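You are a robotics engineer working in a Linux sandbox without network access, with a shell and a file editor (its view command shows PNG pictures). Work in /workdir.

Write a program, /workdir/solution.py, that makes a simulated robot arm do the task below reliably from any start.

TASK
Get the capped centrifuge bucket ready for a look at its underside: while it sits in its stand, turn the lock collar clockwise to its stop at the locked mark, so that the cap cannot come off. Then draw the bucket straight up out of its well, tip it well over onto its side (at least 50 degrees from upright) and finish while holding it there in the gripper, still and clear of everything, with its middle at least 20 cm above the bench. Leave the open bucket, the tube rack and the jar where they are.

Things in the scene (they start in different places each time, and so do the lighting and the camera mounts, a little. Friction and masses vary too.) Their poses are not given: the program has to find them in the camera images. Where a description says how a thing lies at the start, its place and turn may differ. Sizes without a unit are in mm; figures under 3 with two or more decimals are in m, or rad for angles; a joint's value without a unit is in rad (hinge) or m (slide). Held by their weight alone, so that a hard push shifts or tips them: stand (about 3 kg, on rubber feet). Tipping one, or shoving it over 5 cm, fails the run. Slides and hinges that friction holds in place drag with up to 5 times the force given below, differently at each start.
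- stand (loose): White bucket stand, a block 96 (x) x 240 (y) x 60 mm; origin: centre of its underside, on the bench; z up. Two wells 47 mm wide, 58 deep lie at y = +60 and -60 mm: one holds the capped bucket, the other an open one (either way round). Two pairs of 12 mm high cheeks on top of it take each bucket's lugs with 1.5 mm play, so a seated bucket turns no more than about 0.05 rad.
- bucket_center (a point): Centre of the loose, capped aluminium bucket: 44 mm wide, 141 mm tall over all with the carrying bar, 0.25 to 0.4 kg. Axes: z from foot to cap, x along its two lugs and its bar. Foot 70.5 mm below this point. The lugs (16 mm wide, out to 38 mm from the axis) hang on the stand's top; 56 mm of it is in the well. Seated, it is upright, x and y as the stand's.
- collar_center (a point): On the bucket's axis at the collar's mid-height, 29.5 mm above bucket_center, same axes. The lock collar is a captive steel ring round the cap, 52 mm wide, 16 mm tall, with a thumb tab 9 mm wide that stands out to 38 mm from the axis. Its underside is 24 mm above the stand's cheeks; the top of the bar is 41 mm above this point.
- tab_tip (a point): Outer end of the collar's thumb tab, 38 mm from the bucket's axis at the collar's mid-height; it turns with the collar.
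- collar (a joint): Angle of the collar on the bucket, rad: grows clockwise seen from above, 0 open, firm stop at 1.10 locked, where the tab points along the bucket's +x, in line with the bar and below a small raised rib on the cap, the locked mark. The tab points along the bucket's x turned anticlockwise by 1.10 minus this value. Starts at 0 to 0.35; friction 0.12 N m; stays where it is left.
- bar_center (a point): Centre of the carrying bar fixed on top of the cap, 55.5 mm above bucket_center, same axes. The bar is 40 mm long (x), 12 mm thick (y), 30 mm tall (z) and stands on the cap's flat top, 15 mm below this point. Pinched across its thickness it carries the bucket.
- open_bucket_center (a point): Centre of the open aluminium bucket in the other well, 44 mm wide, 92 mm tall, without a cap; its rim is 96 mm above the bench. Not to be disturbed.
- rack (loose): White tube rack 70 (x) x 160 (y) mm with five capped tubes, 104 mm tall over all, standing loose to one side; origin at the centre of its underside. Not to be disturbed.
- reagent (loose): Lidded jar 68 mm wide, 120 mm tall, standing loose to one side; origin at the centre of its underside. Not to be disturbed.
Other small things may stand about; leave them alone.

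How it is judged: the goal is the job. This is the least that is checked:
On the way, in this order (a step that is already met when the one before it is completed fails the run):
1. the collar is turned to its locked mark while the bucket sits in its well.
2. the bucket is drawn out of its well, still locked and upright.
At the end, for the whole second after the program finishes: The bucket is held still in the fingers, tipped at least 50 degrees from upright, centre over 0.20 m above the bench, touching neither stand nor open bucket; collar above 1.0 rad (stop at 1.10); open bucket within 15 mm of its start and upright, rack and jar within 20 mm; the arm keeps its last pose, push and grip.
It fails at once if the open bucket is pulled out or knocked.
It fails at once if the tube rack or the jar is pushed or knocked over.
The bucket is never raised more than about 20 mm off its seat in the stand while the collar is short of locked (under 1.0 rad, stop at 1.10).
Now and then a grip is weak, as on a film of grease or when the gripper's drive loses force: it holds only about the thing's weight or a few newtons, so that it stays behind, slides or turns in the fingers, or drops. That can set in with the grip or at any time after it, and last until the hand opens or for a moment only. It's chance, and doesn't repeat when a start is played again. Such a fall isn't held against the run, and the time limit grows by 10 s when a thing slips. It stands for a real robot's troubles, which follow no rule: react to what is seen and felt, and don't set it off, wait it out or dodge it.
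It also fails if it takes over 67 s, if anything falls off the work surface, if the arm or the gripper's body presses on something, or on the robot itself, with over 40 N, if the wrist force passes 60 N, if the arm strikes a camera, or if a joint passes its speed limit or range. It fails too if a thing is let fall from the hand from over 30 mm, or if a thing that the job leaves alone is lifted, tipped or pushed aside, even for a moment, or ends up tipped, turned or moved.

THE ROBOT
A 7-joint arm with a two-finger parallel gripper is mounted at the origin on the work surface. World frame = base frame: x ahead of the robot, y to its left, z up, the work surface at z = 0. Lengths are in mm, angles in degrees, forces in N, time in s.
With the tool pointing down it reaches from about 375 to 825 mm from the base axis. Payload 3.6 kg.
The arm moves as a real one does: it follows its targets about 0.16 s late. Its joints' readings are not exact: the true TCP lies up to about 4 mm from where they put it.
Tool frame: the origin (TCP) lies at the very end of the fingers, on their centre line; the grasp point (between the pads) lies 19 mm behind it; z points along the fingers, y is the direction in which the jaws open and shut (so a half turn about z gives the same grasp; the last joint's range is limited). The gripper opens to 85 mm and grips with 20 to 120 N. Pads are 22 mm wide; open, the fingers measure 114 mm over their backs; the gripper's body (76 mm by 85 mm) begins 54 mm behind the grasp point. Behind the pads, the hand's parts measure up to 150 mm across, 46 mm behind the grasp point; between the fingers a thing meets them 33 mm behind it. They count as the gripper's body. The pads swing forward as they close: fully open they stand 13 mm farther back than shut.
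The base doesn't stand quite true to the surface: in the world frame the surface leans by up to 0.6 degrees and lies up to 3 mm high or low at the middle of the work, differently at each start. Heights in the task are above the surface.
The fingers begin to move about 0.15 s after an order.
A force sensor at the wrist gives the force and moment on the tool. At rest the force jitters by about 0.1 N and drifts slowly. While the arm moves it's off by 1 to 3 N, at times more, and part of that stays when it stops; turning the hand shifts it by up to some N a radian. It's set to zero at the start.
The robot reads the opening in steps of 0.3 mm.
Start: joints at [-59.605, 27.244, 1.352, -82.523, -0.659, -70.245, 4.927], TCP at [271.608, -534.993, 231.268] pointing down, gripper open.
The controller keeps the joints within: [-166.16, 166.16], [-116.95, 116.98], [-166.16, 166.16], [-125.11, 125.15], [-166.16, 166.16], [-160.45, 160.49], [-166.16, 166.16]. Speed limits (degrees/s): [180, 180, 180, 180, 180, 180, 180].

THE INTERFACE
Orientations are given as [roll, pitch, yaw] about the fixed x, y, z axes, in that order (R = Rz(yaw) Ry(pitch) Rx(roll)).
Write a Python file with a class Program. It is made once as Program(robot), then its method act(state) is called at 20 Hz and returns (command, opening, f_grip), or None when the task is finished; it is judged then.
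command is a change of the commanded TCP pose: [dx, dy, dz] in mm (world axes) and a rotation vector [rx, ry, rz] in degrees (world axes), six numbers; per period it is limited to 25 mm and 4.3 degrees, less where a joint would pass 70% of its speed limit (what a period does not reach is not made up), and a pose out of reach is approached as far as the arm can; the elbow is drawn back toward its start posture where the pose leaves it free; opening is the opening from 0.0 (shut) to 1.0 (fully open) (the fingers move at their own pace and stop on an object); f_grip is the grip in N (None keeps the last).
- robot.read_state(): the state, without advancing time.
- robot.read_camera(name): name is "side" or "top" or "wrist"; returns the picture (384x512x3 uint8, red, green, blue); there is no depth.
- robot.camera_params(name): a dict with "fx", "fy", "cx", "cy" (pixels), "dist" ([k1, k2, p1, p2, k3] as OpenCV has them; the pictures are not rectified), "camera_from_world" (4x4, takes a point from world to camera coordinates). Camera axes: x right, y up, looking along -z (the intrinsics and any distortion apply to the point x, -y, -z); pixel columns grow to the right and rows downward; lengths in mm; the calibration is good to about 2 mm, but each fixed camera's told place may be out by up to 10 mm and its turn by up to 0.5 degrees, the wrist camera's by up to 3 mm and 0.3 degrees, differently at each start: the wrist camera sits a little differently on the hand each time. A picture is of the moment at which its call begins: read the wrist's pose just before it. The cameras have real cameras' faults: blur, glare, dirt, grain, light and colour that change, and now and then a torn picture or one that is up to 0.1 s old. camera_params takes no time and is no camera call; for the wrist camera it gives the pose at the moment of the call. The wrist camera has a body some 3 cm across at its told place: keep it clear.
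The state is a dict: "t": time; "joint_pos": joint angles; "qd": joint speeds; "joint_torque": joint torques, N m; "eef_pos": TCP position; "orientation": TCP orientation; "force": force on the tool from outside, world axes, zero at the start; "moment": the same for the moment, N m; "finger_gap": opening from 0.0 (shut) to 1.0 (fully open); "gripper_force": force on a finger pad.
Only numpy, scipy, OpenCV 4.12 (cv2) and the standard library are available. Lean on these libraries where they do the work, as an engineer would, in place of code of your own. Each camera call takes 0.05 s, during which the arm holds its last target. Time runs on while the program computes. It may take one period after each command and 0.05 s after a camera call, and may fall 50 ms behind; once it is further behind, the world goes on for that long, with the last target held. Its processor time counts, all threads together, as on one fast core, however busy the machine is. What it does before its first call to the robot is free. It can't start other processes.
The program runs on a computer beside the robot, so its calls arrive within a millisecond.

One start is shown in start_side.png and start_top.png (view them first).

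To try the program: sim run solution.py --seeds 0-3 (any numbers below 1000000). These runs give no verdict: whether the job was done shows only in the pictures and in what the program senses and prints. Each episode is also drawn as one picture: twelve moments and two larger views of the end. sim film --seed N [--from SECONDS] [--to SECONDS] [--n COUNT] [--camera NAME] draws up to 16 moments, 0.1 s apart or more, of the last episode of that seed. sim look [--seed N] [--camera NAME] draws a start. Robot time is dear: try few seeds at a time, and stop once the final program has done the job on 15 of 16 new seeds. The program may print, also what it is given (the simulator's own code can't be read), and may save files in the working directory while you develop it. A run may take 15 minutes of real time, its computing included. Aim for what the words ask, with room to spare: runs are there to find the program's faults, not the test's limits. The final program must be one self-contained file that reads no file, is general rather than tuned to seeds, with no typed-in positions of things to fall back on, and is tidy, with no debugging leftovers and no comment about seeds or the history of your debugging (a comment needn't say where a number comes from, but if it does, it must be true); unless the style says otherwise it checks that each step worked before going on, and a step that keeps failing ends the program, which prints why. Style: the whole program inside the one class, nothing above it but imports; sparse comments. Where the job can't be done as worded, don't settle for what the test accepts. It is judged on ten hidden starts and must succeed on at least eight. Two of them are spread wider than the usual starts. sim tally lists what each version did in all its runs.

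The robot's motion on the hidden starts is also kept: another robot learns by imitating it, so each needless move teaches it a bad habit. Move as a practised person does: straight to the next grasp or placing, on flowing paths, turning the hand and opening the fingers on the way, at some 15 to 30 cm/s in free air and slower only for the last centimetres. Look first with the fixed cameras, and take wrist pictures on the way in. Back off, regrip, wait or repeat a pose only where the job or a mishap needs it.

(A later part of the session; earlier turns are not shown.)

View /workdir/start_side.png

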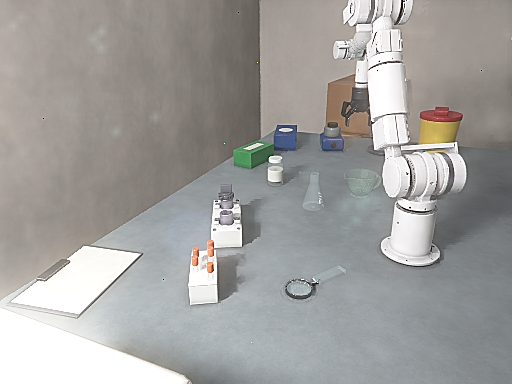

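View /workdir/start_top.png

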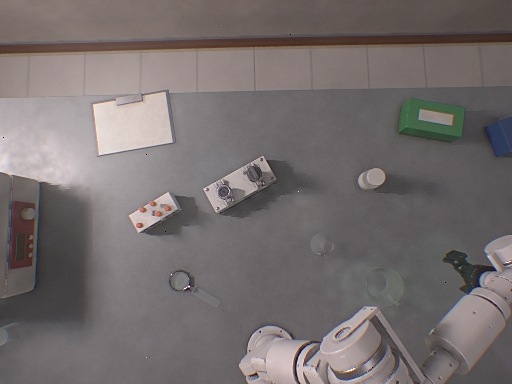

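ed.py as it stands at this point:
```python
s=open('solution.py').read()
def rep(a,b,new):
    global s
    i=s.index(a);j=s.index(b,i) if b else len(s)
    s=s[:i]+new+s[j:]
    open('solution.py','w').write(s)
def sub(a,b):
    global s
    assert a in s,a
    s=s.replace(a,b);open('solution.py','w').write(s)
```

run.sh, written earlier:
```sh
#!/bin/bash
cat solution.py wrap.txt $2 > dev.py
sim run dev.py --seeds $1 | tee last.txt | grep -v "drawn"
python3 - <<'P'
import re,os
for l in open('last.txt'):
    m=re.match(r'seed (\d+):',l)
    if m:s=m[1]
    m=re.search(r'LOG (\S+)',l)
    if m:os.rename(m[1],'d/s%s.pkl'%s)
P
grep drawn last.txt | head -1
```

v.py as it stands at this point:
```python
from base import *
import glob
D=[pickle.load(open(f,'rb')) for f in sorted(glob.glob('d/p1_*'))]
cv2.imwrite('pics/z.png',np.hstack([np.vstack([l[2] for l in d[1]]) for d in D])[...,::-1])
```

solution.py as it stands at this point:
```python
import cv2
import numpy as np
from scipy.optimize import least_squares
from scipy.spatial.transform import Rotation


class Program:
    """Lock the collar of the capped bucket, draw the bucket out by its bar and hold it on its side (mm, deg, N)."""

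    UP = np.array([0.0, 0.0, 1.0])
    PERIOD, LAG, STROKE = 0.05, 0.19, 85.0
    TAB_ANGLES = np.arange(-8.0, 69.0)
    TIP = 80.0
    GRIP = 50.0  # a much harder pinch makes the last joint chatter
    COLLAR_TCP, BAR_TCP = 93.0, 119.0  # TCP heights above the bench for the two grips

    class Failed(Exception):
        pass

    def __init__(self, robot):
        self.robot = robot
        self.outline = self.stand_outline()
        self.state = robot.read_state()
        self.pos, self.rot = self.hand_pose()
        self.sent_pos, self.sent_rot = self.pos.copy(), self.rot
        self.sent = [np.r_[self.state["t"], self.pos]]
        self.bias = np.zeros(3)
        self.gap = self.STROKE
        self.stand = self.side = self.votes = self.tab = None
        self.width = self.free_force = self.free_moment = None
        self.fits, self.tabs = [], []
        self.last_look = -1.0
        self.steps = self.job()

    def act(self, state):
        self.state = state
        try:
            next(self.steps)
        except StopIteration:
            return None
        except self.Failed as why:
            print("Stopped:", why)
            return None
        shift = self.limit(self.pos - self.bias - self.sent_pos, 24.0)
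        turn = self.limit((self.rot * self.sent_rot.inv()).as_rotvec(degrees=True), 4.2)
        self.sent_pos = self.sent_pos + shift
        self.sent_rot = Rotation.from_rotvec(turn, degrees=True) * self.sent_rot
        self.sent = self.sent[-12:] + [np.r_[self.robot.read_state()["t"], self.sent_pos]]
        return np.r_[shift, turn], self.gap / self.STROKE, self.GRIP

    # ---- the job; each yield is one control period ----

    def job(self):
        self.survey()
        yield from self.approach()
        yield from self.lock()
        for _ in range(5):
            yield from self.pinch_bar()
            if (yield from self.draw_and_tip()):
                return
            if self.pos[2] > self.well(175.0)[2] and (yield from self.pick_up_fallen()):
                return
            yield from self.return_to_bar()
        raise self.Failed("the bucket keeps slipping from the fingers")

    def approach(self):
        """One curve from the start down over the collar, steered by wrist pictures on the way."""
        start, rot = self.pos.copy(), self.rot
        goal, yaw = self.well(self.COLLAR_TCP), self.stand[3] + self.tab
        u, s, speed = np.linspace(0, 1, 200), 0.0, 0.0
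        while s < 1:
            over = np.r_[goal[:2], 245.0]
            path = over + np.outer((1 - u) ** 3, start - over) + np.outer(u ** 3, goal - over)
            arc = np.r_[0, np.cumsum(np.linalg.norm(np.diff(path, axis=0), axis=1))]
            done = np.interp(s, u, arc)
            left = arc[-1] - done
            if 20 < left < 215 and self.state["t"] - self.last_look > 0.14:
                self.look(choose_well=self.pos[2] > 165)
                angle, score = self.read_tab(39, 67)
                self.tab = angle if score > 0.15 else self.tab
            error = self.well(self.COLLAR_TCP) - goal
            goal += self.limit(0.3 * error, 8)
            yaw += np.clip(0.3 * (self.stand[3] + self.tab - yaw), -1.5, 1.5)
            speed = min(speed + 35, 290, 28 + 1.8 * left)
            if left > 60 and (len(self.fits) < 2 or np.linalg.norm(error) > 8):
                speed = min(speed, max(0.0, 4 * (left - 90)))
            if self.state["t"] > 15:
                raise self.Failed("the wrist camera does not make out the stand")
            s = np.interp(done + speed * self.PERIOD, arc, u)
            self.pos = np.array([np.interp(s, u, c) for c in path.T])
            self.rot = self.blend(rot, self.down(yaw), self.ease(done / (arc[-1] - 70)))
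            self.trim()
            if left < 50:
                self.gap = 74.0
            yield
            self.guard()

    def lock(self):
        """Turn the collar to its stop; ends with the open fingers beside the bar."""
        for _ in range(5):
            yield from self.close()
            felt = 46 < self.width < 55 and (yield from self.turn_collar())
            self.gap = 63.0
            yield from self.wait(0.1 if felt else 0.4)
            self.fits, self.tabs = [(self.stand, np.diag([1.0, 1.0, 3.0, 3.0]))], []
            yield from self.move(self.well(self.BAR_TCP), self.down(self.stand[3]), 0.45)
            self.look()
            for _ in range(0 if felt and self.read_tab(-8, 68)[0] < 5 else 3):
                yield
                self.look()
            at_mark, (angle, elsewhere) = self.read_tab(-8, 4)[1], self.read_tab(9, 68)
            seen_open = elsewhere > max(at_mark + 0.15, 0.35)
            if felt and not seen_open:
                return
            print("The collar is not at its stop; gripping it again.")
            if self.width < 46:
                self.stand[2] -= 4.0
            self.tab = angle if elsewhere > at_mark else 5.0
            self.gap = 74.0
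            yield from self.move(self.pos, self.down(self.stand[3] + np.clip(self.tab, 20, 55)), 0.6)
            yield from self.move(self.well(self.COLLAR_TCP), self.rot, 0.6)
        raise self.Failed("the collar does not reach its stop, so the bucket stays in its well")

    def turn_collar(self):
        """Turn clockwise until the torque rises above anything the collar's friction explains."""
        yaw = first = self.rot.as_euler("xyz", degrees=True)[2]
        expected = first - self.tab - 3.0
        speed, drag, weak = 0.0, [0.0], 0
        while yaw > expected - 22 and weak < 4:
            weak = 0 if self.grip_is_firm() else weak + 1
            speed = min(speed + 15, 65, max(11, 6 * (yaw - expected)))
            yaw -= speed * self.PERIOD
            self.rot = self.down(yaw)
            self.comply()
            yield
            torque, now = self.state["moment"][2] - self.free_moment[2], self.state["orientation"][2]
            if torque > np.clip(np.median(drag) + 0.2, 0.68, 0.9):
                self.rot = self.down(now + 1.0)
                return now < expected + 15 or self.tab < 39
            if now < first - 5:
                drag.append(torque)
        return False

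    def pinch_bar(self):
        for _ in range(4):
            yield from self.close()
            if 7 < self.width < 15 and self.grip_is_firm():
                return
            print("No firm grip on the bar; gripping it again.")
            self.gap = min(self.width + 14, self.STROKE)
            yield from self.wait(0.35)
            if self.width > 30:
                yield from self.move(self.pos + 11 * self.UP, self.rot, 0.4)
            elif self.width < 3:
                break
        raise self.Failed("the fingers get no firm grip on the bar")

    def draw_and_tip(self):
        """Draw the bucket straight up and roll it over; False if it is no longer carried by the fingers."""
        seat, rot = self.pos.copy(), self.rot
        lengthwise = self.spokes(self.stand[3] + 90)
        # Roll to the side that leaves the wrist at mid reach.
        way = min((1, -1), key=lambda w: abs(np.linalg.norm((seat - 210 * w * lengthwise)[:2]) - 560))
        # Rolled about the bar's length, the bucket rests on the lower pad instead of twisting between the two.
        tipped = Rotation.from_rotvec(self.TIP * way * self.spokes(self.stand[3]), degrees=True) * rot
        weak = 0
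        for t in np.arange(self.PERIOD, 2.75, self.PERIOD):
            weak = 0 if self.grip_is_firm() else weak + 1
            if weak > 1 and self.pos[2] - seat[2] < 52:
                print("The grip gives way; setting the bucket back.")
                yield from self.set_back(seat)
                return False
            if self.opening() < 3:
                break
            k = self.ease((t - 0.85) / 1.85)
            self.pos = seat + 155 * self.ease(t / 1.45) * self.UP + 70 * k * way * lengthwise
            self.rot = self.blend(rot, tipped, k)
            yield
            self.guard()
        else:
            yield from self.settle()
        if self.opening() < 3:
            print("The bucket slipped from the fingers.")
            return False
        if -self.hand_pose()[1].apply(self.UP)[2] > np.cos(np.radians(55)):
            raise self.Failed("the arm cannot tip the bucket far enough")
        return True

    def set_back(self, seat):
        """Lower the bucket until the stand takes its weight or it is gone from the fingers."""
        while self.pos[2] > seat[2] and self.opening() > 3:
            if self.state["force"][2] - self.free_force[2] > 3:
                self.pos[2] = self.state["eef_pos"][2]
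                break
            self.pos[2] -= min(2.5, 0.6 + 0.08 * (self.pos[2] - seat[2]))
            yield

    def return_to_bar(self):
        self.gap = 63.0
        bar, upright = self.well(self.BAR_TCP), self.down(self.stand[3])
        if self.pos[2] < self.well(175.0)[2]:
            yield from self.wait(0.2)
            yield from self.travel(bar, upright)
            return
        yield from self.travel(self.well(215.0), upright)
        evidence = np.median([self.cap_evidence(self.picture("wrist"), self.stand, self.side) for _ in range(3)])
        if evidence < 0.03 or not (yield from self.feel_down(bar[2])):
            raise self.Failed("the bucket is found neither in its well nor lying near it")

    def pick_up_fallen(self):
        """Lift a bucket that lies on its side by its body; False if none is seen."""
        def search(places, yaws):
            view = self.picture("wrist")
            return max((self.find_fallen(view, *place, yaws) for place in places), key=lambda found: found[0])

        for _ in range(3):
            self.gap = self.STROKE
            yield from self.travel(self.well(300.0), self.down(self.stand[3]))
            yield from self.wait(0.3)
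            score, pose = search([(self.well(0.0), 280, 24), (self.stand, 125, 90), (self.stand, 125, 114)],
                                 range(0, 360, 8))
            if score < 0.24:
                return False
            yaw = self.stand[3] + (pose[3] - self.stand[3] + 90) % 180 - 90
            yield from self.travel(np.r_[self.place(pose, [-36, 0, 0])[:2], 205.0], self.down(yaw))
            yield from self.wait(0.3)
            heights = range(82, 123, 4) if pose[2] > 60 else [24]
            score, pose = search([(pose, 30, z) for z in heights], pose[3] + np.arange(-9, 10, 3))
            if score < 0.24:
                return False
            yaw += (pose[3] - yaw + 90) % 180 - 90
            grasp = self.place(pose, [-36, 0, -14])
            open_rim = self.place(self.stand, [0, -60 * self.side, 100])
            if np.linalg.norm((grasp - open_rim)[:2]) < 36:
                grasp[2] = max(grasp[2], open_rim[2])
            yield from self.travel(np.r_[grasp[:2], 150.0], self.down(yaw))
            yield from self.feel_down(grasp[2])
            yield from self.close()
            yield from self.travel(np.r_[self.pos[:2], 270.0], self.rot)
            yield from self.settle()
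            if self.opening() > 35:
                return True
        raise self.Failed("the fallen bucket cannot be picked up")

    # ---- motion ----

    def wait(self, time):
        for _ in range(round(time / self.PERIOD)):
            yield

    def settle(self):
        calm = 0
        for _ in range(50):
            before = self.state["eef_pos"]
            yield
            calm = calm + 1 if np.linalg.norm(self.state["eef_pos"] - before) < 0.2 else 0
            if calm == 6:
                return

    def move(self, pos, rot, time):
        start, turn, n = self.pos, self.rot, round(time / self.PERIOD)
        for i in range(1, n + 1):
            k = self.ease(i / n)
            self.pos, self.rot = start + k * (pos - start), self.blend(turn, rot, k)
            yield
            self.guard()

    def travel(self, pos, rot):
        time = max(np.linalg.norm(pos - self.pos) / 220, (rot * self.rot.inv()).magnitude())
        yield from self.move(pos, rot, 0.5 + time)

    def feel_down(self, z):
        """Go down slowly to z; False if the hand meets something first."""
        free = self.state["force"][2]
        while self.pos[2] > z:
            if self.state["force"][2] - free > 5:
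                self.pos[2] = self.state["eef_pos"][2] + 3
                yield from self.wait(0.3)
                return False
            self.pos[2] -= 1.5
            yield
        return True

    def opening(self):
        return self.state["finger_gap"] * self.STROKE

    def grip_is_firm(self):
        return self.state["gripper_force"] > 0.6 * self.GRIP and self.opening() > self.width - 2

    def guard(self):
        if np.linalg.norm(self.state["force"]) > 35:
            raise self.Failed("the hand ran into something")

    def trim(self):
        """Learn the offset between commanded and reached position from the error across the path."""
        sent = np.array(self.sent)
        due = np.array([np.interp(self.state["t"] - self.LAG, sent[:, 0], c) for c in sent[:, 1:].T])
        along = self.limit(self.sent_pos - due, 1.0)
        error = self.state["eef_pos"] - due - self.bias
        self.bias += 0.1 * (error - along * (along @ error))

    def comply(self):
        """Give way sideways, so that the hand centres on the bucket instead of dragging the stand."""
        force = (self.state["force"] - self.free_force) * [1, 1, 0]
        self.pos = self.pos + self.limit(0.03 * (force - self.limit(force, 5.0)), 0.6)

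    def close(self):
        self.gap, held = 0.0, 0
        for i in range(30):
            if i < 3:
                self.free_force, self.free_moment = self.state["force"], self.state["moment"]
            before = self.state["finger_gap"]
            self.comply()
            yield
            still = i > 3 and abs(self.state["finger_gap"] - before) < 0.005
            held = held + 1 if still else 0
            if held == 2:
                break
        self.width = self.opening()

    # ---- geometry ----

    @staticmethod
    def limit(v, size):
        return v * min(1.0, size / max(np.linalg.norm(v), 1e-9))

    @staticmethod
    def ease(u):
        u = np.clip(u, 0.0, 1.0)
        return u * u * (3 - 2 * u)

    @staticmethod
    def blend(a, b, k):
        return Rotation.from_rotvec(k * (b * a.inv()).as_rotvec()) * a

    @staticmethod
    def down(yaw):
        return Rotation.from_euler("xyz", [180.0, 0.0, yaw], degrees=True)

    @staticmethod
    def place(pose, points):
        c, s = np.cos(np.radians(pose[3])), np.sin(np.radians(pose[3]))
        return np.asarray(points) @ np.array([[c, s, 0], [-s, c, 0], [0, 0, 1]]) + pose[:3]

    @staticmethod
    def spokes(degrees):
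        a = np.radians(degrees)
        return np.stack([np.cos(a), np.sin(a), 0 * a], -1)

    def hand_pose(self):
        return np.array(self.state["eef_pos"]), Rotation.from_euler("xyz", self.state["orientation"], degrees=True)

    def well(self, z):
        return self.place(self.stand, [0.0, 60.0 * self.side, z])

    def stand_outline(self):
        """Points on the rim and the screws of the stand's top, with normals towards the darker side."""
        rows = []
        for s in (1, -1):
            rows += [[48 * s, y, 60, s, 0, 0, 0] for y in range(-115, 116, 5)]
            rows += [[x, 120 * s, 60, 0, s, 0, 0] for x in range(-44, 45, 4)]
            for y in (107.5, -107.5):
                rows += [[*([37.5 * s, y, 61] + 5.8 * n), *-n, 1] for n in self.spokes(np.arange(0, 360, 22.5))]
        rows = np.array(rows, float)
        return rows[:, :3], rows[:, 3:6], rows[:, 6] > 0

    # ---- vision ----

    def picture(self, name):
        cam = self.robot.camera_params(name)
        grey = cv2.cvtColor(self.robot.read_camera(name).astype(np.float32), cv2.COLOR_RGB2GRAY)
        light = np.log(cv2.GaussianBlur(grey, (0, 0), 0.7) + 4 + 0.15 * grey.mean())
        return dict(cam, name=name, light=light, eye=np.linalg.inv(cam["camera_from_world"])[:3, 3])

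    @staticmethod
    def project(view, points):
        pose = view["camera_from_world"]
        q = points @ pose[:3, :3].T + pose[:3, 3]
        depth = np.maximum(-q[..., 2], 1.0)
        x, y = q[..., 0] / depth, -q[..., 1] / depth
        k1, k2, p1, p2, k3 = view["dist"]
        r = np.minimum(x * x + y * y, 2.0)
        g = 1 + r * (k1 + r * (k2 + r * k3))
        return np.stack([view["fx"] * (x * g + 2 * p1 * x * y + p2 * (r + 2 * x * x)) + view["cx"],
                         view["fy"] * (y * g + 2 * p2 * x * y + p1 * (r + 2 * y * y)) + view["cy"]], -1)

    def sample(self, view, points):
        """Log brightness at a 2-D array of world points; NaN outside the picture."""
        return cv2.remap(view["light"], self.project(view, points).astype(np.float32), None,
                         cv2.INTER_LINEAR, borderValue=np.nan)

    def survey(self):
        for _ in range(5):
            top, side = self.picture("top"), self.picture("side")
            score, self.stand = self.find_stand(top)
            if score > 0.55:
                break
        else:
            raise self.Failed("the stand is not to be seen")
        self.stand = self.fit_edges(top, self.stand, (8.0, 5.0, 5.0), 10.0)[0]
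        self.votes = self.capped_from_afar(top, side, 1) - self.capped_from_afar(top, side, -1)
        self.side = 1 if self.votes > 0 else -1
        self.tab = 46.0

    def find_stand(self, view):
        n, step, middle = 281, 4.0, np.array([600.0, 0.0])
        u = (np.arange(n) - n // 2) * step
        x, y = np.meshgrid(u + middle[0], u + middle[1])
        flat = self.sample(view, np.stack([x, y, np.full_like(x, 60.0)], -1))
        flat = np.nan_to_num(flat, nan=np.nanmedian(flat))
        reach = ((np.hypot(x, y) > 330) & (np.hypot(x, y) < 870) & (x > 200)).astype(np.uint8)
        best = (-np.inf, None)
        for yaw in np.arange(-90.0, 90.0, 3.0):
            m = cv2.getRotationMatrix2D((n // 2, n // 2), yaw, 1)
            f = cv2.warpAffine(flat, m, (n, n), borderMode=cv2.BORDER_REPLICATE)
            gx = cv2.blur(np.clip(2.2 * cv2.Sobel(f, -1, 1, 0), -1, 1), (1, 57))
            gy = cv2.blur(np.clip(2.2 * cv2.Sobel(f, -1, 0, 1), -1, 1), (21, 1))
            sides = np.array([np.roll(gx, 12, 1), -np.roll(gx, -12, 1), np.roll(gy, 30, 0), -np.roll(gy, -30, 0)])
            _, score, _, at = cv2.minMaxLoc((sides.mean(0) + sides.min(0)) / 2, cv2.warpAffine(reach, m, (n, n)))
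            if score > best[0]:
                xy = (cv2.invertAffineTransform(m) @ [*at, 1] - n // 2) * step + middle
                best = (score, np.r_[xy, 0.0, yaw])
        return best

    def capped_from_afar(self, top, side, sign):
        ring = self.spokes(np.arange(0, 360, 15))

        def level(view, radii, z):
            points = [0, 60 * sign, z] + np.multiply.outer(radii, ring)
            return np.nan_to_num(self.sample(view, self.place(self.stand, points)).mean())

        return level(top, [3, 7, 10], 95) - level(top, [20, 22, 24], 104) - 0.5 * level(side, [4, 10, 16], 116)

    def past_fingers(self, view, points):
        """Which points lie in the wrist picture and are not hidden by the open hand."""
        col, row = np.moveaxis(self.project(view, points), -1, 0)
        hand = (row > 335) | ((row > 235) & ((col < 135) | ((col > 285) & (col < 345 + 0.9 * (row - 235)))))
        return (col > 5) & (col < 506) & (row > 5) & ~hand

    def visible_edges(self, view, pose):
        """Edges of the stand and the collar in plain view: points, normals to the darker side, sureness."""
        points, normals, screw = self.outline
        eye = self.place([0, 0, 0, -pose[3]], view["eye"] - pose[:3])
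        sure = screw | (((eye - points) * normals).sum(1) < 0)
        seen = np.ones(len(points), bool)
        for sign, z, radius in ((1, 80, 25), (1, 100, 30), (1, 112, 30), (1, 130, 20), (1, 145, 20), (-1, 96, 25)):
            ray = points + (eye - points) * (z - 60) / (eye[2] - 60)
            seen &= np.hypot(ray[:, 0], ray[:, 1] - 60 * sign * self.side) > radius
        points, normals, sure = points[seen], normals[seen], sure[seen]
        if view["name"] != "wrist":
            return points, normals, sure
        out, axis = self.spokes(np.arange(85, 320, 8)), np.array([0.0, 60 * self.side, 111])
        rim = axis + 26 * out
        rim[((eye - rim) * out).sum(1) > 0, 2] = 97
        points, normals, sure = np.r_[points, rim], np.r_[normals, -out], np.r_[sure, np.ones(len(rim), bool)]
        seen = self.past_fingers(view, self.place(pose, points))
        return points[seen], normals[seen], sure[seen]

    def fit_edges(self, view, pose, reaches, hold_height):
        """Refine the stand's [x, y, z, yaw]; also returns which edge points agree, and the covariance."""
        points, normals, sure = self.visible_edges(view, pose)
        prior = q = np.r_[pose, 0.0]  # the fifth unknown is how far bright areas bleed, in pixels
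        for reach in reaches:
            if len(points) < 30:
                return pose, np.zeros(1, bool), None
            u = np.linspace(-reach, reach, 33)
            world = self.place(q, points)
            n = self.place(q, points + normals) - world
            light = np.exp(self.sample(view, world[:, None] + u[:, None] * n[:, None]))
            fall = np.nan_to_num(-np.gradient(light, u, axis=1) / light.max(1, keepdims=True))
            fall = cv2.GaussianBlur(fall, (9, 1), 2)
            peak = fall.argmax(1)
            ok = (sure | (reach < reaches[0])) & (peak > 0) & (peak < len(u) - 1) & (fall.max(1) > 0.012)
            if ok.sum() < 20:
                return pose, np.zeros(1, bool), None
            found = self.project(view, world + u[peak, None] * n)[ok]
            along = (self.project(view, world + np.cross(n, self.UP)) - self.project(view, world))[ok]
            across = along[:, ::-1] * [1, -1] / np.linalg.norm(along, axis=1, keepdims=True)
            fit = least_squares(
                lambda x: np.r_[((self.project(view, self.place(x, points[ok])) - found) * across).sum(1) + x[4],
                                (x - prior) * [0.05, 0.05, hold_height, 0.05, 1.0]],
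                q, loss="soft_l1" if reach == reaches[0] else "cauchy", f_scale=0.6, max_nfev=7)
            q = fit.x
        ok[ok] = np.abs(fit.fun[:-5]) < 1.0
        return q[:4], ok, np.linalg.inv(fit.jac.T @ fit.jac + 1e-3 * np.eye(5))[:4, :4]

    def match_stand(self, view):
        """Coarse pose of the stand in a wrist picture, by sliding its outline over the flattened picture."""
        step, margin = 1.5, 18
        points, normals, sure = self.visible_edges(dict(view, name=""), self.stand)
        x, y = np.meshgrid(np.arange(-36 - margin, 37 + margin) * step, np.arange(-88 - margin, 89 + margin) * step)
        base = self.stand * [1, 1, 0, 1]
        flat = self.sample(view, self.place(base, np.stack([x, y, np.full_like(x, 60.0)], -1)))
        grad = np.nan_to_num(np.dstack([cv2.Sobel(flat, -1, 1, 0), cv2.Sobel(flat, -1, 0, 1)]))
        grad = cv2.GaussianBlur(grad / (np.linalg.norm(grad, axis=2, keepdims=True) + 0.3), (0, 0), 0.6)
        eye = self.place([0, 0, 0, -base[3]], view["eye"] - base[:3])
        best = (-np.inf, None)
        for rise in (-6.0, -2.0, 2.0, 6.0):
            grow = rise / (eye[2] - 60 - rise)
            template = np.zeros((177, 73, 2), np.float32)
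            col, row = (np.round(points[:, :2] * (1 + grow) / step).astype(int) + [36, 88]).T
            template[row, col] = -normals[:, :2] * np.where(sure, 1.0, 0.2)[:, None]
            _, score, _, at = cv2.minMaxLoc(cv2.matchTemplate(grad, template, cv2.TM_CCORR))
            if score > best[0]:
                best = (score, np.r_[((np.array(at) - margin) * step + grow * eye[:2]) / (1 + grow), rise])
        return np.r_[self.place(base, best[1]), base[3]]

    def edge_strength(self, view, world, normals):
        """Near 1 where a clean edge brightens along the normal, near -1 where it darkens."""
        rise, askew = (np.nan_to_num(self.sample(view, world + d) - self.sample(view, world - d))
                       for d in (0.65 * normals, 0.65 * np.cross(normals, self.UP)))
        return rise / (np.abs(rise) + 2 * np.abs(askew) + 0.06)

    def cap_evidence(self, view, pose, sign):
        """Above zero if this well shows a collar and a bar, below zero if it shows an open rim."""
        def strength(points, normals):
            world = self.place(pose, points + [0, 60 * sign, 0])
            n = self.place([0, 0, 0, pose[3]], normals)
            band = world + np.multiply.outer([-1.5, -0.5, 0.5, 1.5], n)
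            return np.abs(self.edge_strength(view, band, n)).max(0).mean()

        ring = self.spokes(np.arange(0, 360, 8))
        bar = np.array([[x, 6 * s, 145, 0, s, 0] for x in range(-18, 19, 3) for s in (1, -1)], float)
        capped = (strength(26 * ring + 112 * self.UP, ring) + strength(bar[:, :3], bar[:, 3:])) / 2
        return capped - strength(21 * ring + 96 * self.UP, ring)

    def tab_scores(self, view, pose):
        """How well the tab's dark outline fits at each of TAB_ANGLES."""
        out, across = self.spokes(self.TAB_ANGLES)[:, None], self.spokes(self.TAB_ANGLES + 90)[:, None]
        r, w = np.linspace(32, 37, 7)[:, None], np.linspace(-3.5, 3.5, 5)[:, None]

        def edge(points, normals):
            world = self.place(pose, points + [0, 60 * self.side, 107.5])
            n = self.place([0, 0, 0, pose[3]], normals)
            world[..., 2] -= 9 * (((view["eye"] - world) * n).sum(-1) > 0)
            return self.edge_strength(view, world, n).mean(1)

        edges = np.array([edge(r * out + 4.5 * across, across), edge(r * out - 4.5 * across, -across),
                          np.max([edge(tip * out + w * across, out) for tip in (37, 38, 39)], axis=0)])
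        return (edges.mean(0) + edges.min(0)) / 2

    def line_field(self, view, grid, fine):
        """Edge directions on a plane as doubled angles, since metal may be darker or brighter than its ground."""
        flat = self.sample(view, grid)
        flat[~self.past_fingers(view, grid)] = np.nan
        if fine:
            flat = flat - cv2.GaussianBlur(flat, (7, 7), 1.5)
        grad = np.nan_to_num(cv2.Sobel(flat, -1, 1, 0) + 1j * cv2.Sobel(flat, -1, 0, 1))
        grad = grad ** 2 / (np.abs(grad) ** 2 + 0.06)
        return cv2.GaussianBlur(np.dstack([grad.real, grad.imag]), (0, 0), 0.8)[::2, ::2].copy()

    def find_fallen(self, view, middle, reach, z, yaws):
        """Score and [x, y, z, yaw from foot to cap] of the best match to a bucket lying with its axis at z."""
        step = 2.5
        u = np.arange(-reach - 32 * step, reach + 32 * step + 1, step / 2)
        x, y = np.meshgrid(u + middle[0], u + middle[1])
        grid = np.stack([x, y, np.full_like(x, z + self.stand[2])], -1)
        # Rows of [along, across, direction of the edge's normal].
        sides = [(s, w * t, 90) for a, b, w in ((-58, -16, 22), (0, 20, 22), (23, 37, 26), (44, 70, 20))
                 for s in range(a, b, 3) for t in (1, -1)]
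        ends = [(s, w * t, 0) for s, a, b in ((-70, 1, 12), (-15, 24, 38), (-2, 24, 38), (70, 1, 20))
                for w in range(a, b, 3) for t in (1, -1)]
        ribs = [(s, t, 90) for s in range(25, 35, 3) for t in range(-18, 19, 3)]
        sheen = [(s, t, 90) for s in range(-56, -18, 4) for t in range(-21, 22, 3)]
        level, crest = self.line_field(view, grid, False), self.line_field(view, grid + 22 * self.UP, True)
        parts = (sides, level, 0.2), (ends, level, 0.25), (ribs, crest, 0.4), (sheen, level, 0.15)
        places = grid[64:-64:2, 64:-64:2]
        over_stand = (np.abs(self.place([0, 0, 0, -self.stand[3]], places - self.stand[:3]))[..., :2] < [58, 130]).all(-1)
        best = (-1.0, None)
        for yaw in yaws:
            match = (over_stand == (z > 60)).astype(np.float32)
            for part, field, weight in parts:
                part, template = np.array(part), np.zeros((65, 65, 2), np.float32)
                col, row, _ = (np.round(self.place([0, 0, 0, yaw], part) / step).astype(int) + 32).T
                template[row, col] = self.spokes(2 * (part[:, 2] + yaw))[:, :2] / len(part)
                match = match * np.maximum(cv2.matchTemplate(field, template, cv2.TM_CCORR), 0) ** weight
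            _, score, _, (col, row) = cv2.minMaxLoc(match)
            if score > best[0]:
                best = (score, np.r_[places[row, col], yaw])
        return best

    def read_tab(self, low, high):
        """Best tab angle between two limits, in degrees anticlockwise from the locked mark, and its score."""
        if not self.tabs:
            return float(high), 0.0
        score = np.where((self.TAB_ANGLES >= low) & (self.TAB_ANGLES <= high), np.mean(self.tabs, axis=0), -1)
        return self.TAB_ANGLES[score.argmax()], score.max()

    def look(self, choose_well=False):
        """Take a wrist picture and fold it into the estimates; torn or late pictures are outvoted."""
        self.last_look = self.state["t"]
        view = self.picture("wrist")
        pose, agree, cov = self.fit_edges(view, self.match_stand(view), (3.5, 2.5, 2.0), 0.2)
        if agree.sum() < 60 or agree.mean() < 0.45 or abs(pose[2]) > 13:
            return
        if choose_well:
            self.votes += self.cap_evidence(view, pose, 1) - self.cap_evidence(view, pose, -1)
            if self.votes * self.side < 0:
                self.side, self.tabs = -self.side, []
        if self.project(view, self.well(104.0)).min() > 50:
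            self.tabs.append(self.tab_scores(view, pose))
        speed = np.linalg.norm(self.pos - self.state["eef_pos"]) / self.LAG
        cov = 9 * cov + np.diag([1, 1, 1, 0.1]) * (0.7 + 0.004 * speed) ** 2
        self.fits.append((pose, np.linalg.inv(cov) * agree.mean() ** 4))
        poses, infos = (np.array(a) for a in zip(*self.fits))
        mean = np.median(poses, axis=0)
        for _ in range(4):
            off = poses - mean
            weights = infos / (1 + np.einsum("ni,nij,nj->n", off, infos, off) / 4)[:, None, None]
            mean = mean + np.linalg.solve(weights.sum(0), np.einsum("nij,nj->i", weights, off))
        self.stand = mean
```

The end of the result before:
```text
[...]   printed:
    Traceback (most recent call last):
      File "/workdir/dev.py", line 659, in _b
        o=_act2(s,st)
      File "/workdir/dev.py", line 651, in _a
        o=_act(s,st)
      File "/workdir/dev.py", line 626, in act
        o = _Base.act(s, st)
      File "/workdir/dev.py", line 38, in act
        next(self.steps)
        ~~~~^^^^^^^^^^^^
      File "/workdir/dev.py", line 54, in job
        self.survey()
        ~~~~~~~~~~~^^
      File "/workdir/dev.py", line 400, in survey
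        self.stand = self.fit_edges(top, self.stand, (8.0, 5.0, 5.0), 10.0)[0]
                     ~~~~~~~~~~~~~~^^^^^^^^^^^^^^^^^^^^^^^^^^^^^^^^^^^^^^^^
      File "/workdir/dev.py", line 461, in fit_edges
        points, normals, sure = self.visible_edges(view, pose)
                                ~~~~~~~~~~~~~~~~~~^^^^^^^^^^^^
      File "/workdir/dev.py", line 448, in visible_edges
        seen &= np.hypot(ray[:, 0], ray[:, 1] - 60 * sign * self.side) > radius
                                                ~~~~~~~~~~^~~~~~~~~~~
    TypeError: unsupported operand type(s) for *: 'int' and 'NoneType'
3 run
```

```bash
cd /workdir; python3 - <<'E'
from ed import *
sub("        self.stand = self.side = self.votes = self.tab = None\n","        self.stand, self.side, self.votes, self.tab = None, 1, 0.0, 46.0\n")
sub("        self.tab = 46.0\n","")
sub('''            if self.pos[2] > self.well(175.0)[2] and (yield from self.pick_up_fallen()):
                return
            yield from self.return_to_bar()''','''            left_well = self.state["eef_pos"][2] > self.well(195.0)[2]
            if left_well and (yield from self.pick_up_fallen()):
                return
            yield from self.return_to_bar(left_well)''')
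sub("def return_to_bar(self):","def return_to_bar(self, left_well):")
sub("        if self.pos[2] < self.well(175.0)[2]:\n","        if not left_well:\n")
sub("speed, drag, weak = 0.0, [0.0], 0","speed, drag, weak = 0.0, [], 0")
sub('''            if torque > np.clip(np.median(drag) + 0.2, 0.68, 0.9):''','''            if torque > (np.clip(np.median(drag) + 0.2, 0.68, 0.95) if len(drag) > 2 else 0.9):''')
sub("def visible_edges(self, view, pose):","def visible_edges(self, view, pose, close_up):")
sub('''        if view["name"] != "wrist":''','''        if not close_up:''')
sub("self.visible_edges(view, pose)",'self.visible_edges(view, pose, view["name"] == "wrist")')
sub('self.visible_edges(dict(view, name=""), self.stand)','self.visible_edges(view, self.stand, False)')
sub('''        over_stand = (np.abs(self.place([0, 0, 0, -self.stand[3]], places - self.stand[:3]))[..., :2] < [58, 130]).all(-1)''','''        over_stand = (np.abs(self.local(self.stand, places)[..., :2]) < [58, 130]).all(-1)''')
sub('self.place([0, 0, 0, -pose[3]], view["eye"] - pose[:3])','self.local(pose, view["eye"])')
sub('self.place([0, 0, 0, -base[3]], view["eye"] - base[:3])','self.local(base, view["eye"])')
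sub("    def hand_pose(self):",'''    def local(self, pose, points):
        return self.place([0, 0, 0, -pose[3]], points - pose[:3])

    def hand_pose(self):''')
E
sed -i "s/1.05+(key%7)\*0.2,30/{15043:0.75,78249:0.85}.get(key,1.05+(key%7)*0.2),30/" x_drop.txt
./run.sh 17,18,20,21,25 x_drop.txt | grep -v WEAK | sed 's/fallen \([0-9.]*\) [^;]*; /\1 /g'
```

```text
seed 17: ran (25.64 s, 1.74 s of it while the program computed)
  peaks (forces smoothed over 0.04 s; joint_speed as a share of its limit): {'wrist_N': 22.56, 'joint_speed': 0.37}
  printed:
    turn True tab0 54.0 turned 56.8 stand [670.3, -114.2, 3.1, -8.1] 10; tab 2.0 0.34 1; tab 23.0 0.17 1; The bucket slipped from the fingers.
    0.24 0.2 0.2 0.21 No firm grip on the bar; gripping it again.
    LOG d/r_78249.pkl side -1 -2.73 [ 670.4 -114.2    3.1   -8.1] gap 11.1 F [-1.2 -2.5 -3.2] M [ 1.58 -0.26  0.06] q [ 20.  56. -27. -79. -57. -79.  38.]
seed 18: ran (22.49 s, 1.74 s of it while the program computed)
  peaks (forces smoothed over 0.04 s; joint_speed as a share of its limit): {'wrist_N': 31.4, 'joint_speed': 0.63}
  printed:
    turn True tab0 52.0 turned 54.0 stand [459.3, 23.2, 4.7, -24.5] 11; tab -4.0 0.49 1; tab 23.0 0.18 1; The bucket slipped from the fingers.
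    0.21 0.19 0.19 No firm grip on the bar; gripping it again.
    LOG d/r_15043.pkl side -1 -3.1 [459.5  23.5   4.6 -24.5] gap 11.1 F [-0.4 -2.4 -0.9] M [ 1.39 -0.57  0.06] q [  32.   41.  -14. -103.  -42. -102.   59.]
seed 20: ran (24.57 s, 1.72 s of it while the program computed)
  peaks (forces smoothed over 0.04 s; joint_speed as a share of its limit): {'wrist_N': 10.07, 'joint_speed': 0.51}
  printed:
    turn True tab0 52.0 turned 53.9 stand [563.8, -20.2, 2.7, 0.8] 10; tab 2.0 0.45 1; tab 28.0 0.18 1; The bucket slipped from the fingers.
    0.56 0.26 0.25 0.55 LOG d/r_328729.pkl side -1 -2.41 [563.9 -20.3   2.6   0.8] gap 42.1 F [ 2.   0.2 -3.6] M [ 0.11 -0.02 -0.01] q [-21.  29.   2. -74.  -1. -77.  66.]
seed 21: ran (23.66 s, 2.06 s of it while the program computed)
  peaks (forces smoothed over 0.04 s; joint_speed as a share of its limit): {'wrist_N': 13.94, 'joint_speed': 0.5}
  printed:
    turn True tab0 51.0 turned 53.5 stand [582.6, 87.7, 0.7, -24.3] 10; tab 1.0 0.3 1; tab 11.0 0.22 1; The bucket slipped from the fingers.
    0.22 0.32 0.29 0.34 0.35 0.32 0.32 0.31 0.31 0.31 0.29 0.3 0.31 0.32 LOG d/r_74948.pkl side -1 -2.27 [582.7  87.6   0.8 -24.3] gap 71.2 F [ 0.3 -0.7 -3.4] M [-0.04  0.   -0.03] q [ 14.  31.   2. -71.  -1. -78. 115.]
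seed 25: ran (16.08 s, 1.63 s of it while the program computed)
  peaks (forces smoothed over 0.04 s; joint_speed as a share of its limit): {'wrist_N': 14.32, 'joint_speed': 0.32}
  printed:
    turn True tab0 61.0 turned 63.6 stand [553.5, -105.6, 4.1, -8.2] 11; tab 0.0 0.3 1; tab 11.0 0.18 1; The bucket slipped from the fingers.
    0.22 0.21 0.23 Stopped: the bucket is found neither in its well nor lying near it
    LOG d/r_1632.pkl side 1 3.28 [ 553.8 -105.5    4.1   -8.1] gap 63.0 F [ 0.2  0.1 10.7] M [ 0.43 -0.04 -0.01] q [ -0.  25.   1. -92.  -1. -63.   9.]
5 run
seed 17 drawn, picture: /workdir/pics/film_77_17.png
```

```bash
cd /workdir; grep -n "print(" solution.py; awk 'length>120' solution.py; sim run solution.py --seeds 100-107 | tee f1.txt | grep -v drawn
cat > fin.py <<'E'
import re,sys,cv2,numpy as np
im=[]
for s,f in re.findall(r'seed (\d+) drawn, picture: (\S+)',open(sys.argv[1]).read()):
    i=cv2.imread(f);i=np.hstack([i[775:1045,130:380],cv2.resize(i[450:675,900:1200],(360,270)),cv2.resize(i[0:225,0:300],(360,270))]);cv2.putText(i,s,(5,25),0,.8,(0,0,255),2);im.append(i)
if len(im)%2:im.append(0*im[0])
cv2.imwrite('pics/z.png',np.vstack([np.hstack(im[i:i+2]) for i in range(0,len(im),2)]))
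E
grep -E "seed (20|21) drawn" last.txt | cat f1.txt - > f1b.txt; python3 fin.py f1b.txt
```

View /workdir/pics/z.png

```text
42:            print("Stopped:", why)
116:            print("The collar is not at its stop; gripping it again.")
150:            print("No firm grip on the bar; gripping it again.")
171:                print("The grip gives way; setting the bucket back.")
184:            print("The bucket slipped from the fingers.")
seed 100: ran (12.4 s, 0.05 s of it while the program computed)
  peaks (forces smoothed over 0.04 s; joint_speed as a share of its limit): {'wrist_N': 8.13, 'joint_speed': 0.4}
seed 101: ran (12.35 s)
  peaks (forces smoothed over 0.04 s; joint_speed as a share of its limit): {'wrist_N': 5.42, 'joint_speed': 0.41}
seed 102: ran (12.35 s, 0.05 s of it while the program computed)
  peaks (forces smoothed over 0.04 s; joint_speed as a share of its limit): {'wrist_N': 5.55, 'joint_speed': 0.42}
seed 103: ran (14.0 s, 0.05 s of it while the program computed)
  peaks (forces smoothed over 0.04 s; joint_speed as a share of its limit): {'wrist_N': 7.99, 'joint_speed': 0.62}
  printed:
    The grip gives way; setting the bucket back.
seed 104: ran (14.5 s)
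  peaks (forces smoothed over 0.04 s; joint_speed as a share of its limit): {'wrist_N': 6.97, 'joint_speed': 0.48}
  printed:
    The bucket slipped from the fingers.
seed 105: ran (12.95 s, 0.05 s of it while the program computed)
  peaks (forces smoothed over 0.04 s; joint_speed as a share of its limit): {'wrist_N': 7.64, 'joint_speed': 0.37}
seed 106: ran (11.75 s, 0.05 s of it while the program computed)
  peaks (forces smoothed over 0.04 s; joint_speed as a share of its limit): {'wrist_N': 6.3, 'joint_speed': 0.48}
seed 107: ran (12.5 s, 0.05 s of it while the program computed)
  peaks (forces smoothed over 0.04 s; joint_speed as a share of its limit): {'wrist_N': 6.54, 'joint_speed': 0.47}
8 run
```

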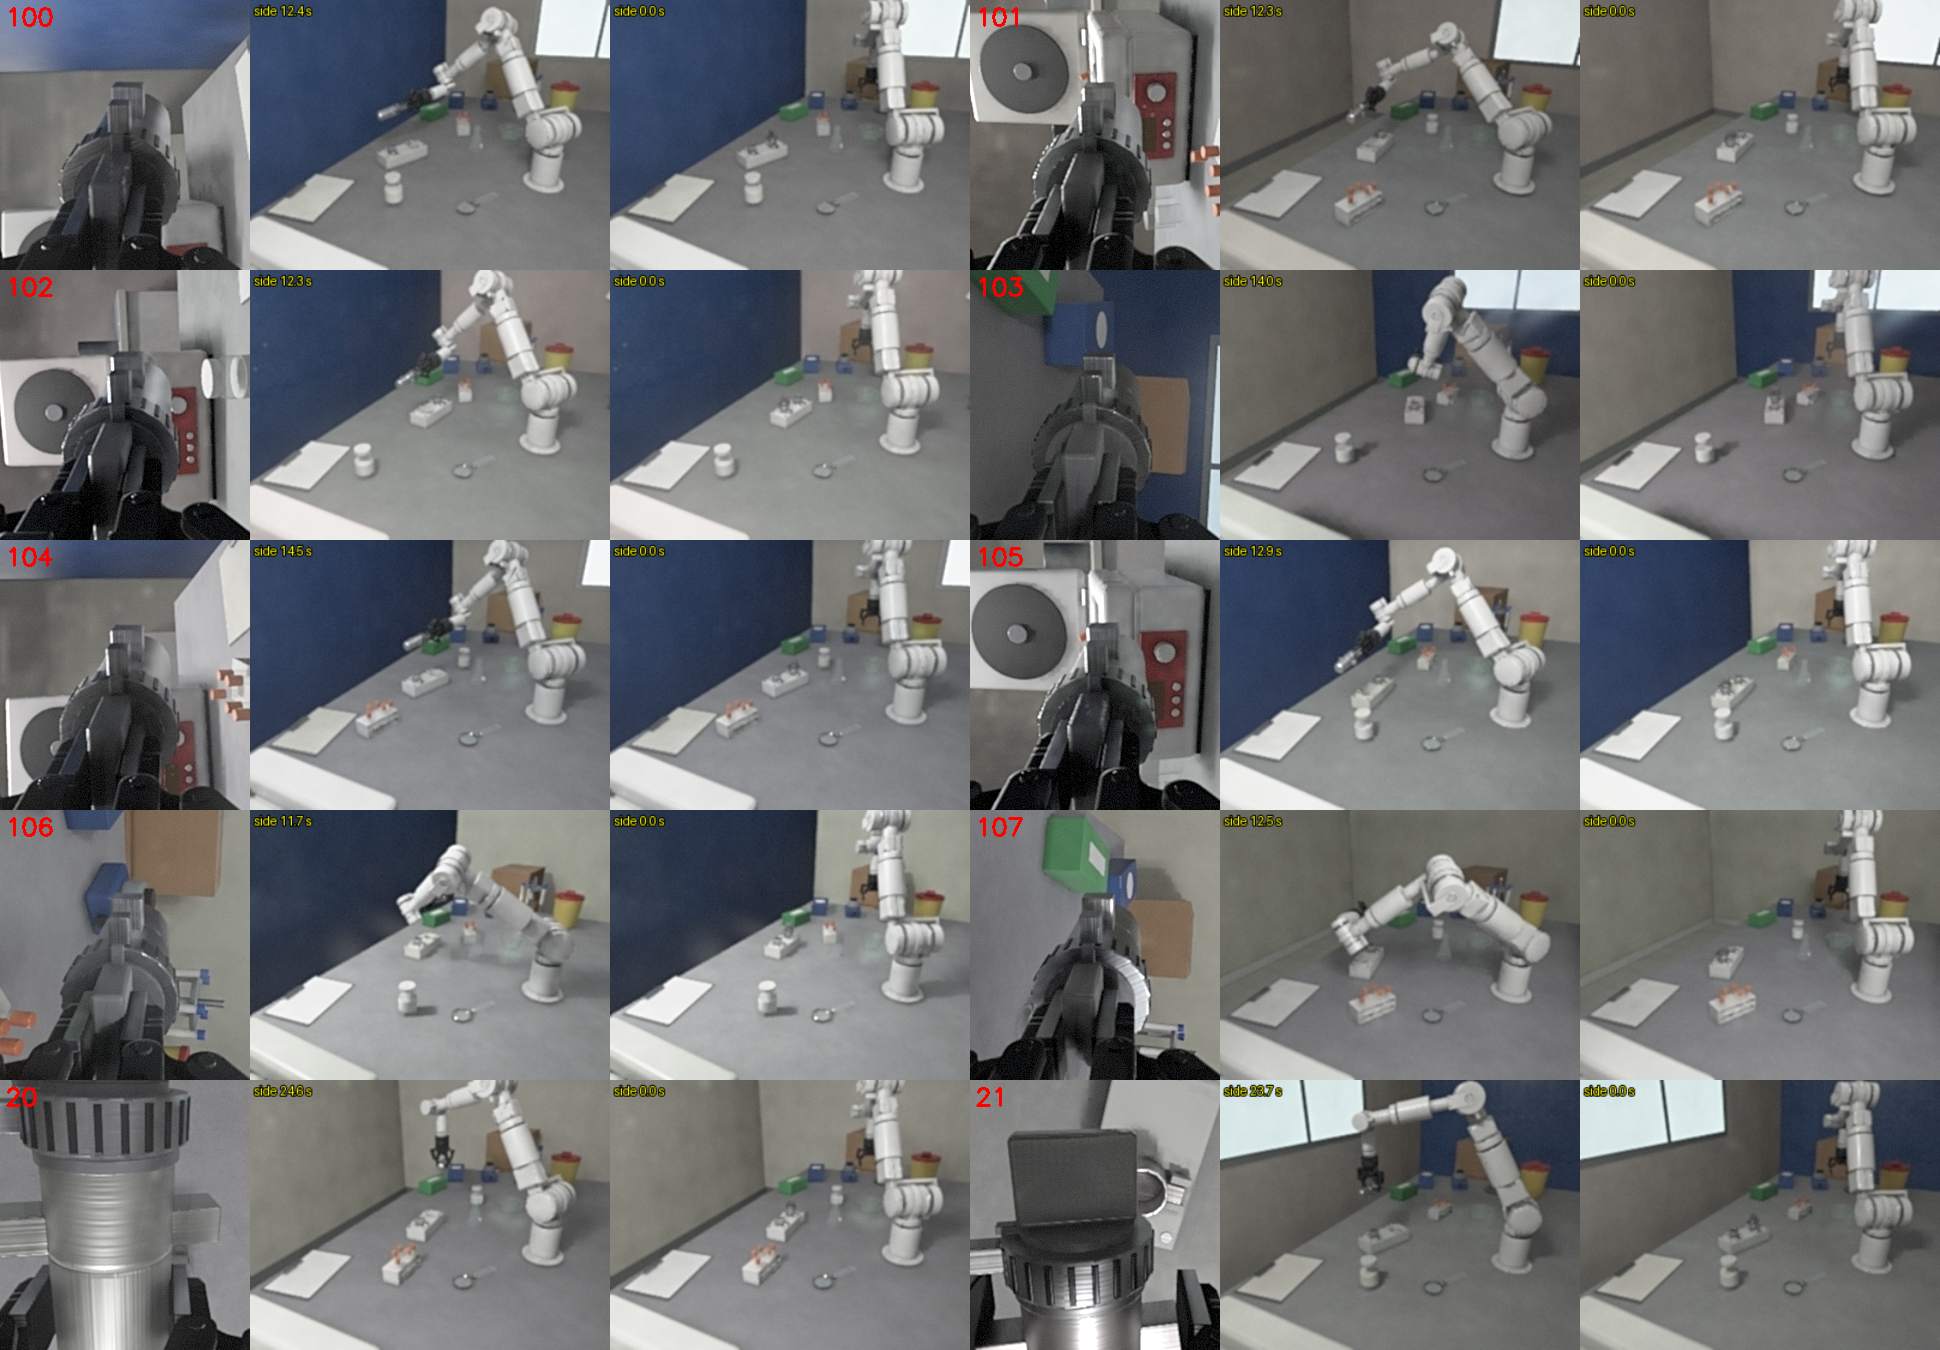

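```bash
cd /workdir; sim run solution.py --seeds 108-115 | tee f2.txt | grep -v drawn; python3 fin.py f2.txt; sim tally | cut -c1-330
```

View /workdir/pics/z.png

```text
seed 108: ran (13.25 s, 0.05 s of it while the program computed)
  peaks (forces smoothed over 0.04 s; joint_speed as a share of its limit): {'wrist_N': 7.02, 'joint_speed': 0.37}
seed 109: ran (12.65 s)
  peaks (forces smoothed over 0.04 s; joint_speed as a share of its limit): {'wrist_N': 9.92, 'joint_speed': 0.48}
seed 110: ran (12.15 s, 0.05 s of it while the program computed)
  peaks (forces smoothed over 0.04 s; joint_speed as a share of its limit): {'wrist_N': 11.09, 'joint_speed': 0.32}
seed 111: ran (11.97 s, 0.07 s of it while the program computed)
  peaks (forces smoothed over 0.04 s; joint_speed as a share of its limit): {'wrist_N': 6.06, 'joint_speed': 0.39}
seed 112: ran (12.15 s)
  peaks (forces smoothed over 0.04 s; joint_speed as a share of its limit): {'wrist_N': 9.69, 'joint_speed': 0.35}
seed 113: ran (11.95 s)
  peaks (forces smoothed over 0.04 s; joint_speed as a share of its limit): {'wrist_N': 7.78, 'joint_speed': 0.31}
seed 114: ran (11.8 s, 0.05 s of it while the program computed)
  peaks (forces smoothed over 0.04 s; joint_speed as a share of its limit): {'wrist_N': 5.24, 'joint_speed': 0.55}
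seed 115: ran (13.75 s, 0.05 s of it while the program computed)
  peaks (forces smoothed over 0.04 s; joint_speed as a share of its limit): {'wrist_N': 7.75, 'joint_speed': 0.38}
  printed:
    The grip gives way; setting the bucket back.
8 run
versions 1-6: 36 runs
version 7, dev.py: 3 runs, on seeds 5,8-9; peak wrist force 60 N, highest fall 0 mm, largest shift of a thing to be left alone 0 mm
version 8, dev.py: 1 runs, on seeds 9; peak wrist force 8 N, highest fall 0 mm, largest shift of a thing to be left alone 0 mm
version 9, dev.py: 1 runs, on seeds 9; peak wrist force 10 N, highest fall 0 mm, largest shift of a thing to be left alone 0 mm
version 10, dev.py: 1 runs, on seeds 9; peak wrist force 8 N, highest fall 0 mm, largest shift of a thing to be left alone 0 mm
version 11, dev.py: 8 runs, on seeds 8-9,11,14-18; peak wrist force 11 N, highest fall 0 mm, largest shift of a thing to be left alone 0 mm
version 12, dev.py: 5 runs, on seeds 14-18; peak wrist force 12 N, highest fall 47 mm, largest shift of a thing to be left alone 0 mm
version 13, dev.py: 3 runs, on seeds 8-9,11; peak wrist force 10 N, highest fall 71 mm, largest shift of a thing to be left alone 2 mm
version 14, dev.py: 5 runs, on seeds 20-24; peak wrist force 10 N, highest fall 149 mm, largest shift of a thing to be left alone 1 mm
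version 15, dev.py: 6 runs, on seeds 20-25; peak wrist force 62 N, highest fall 93 mm, largest shift of a thing to be left alone 2 mm
version 16, dev.py: 3 runs, on seeds 20-21,25; peak wrist force 0 N, highest fall 0 mm, largest shift of a thing to be left alone 0 mm
version 17, dev.py: 5 runs, on seeds 17-18,20-21,25; peak wrist force 31 N, highest fall 93 mm, largest shift of a thing to be left alone 1 mm
version 18, solution.py as it stands: 16 runs, on seeds 100-115; peak wrist force 11 N, highest fall 0 mm, largest shift of a thing to be left alone 0 mm
```

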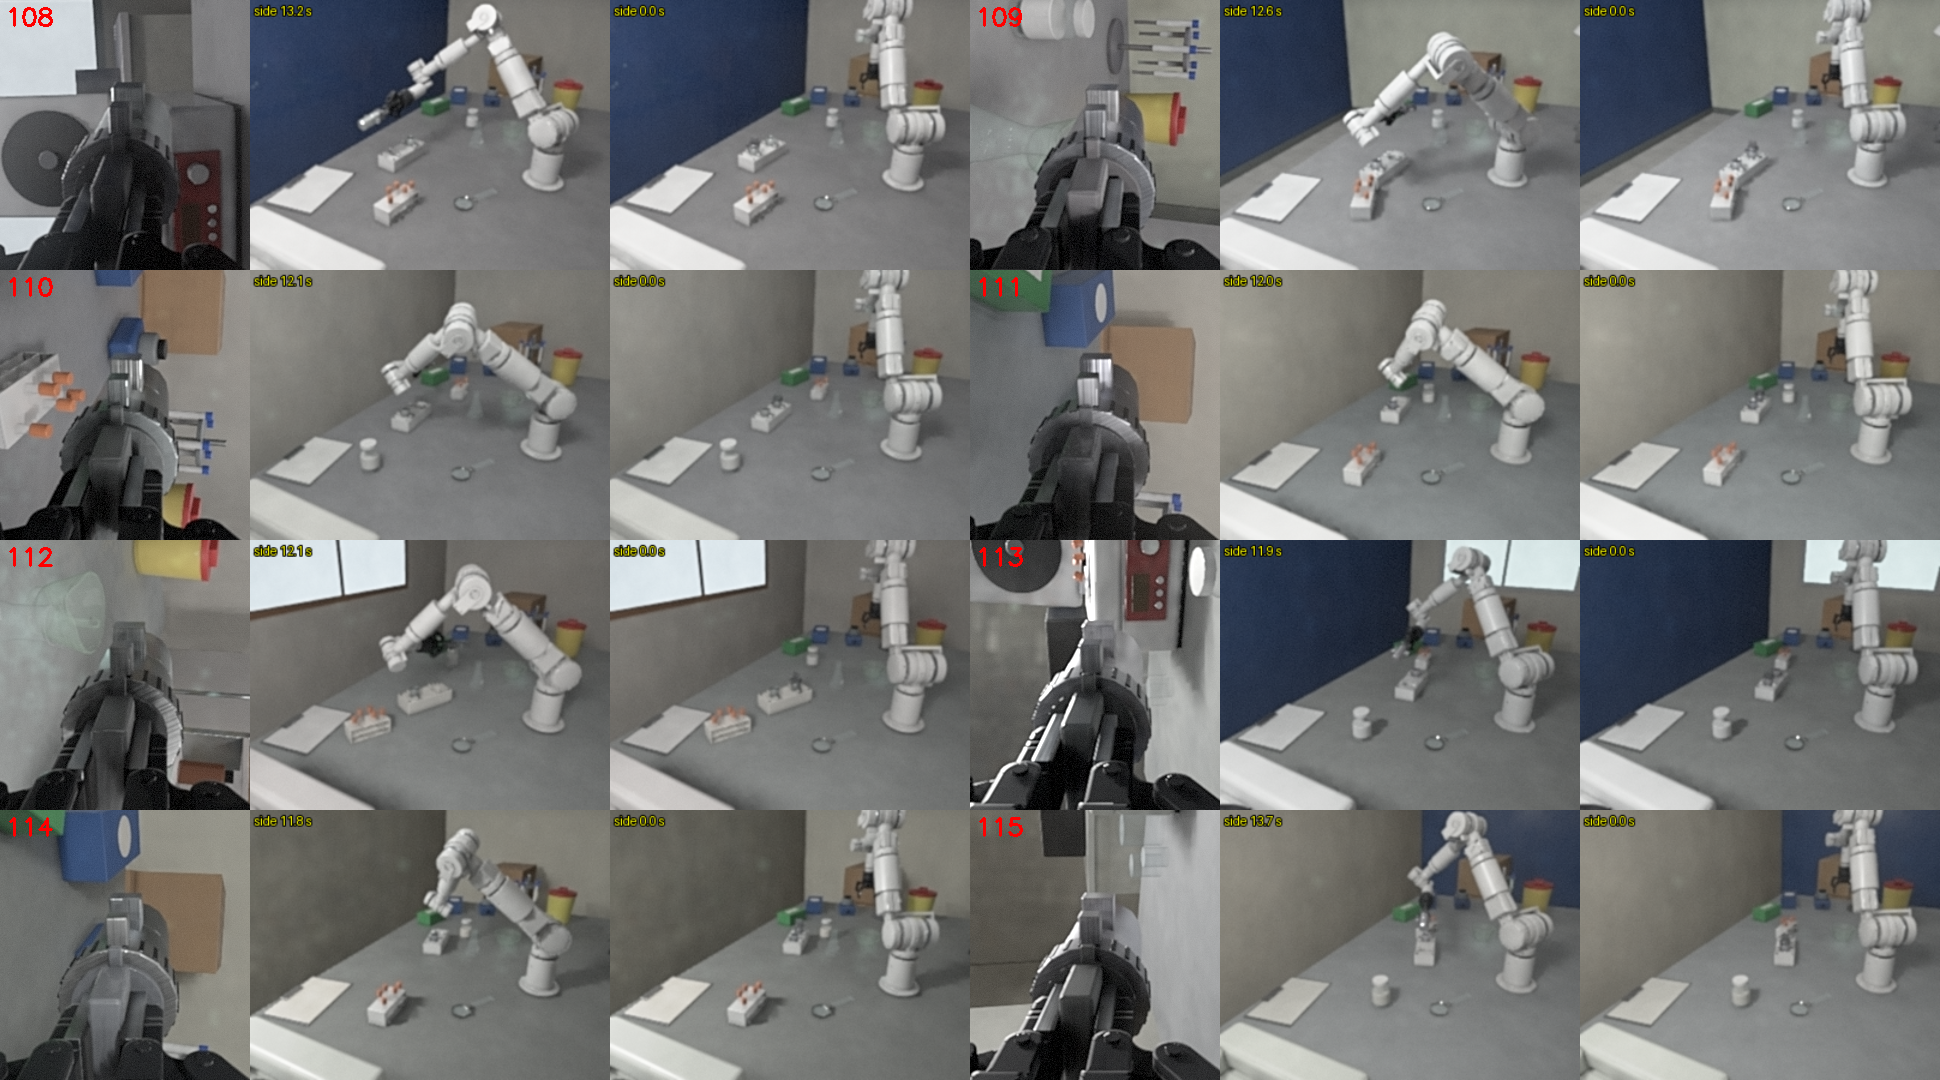

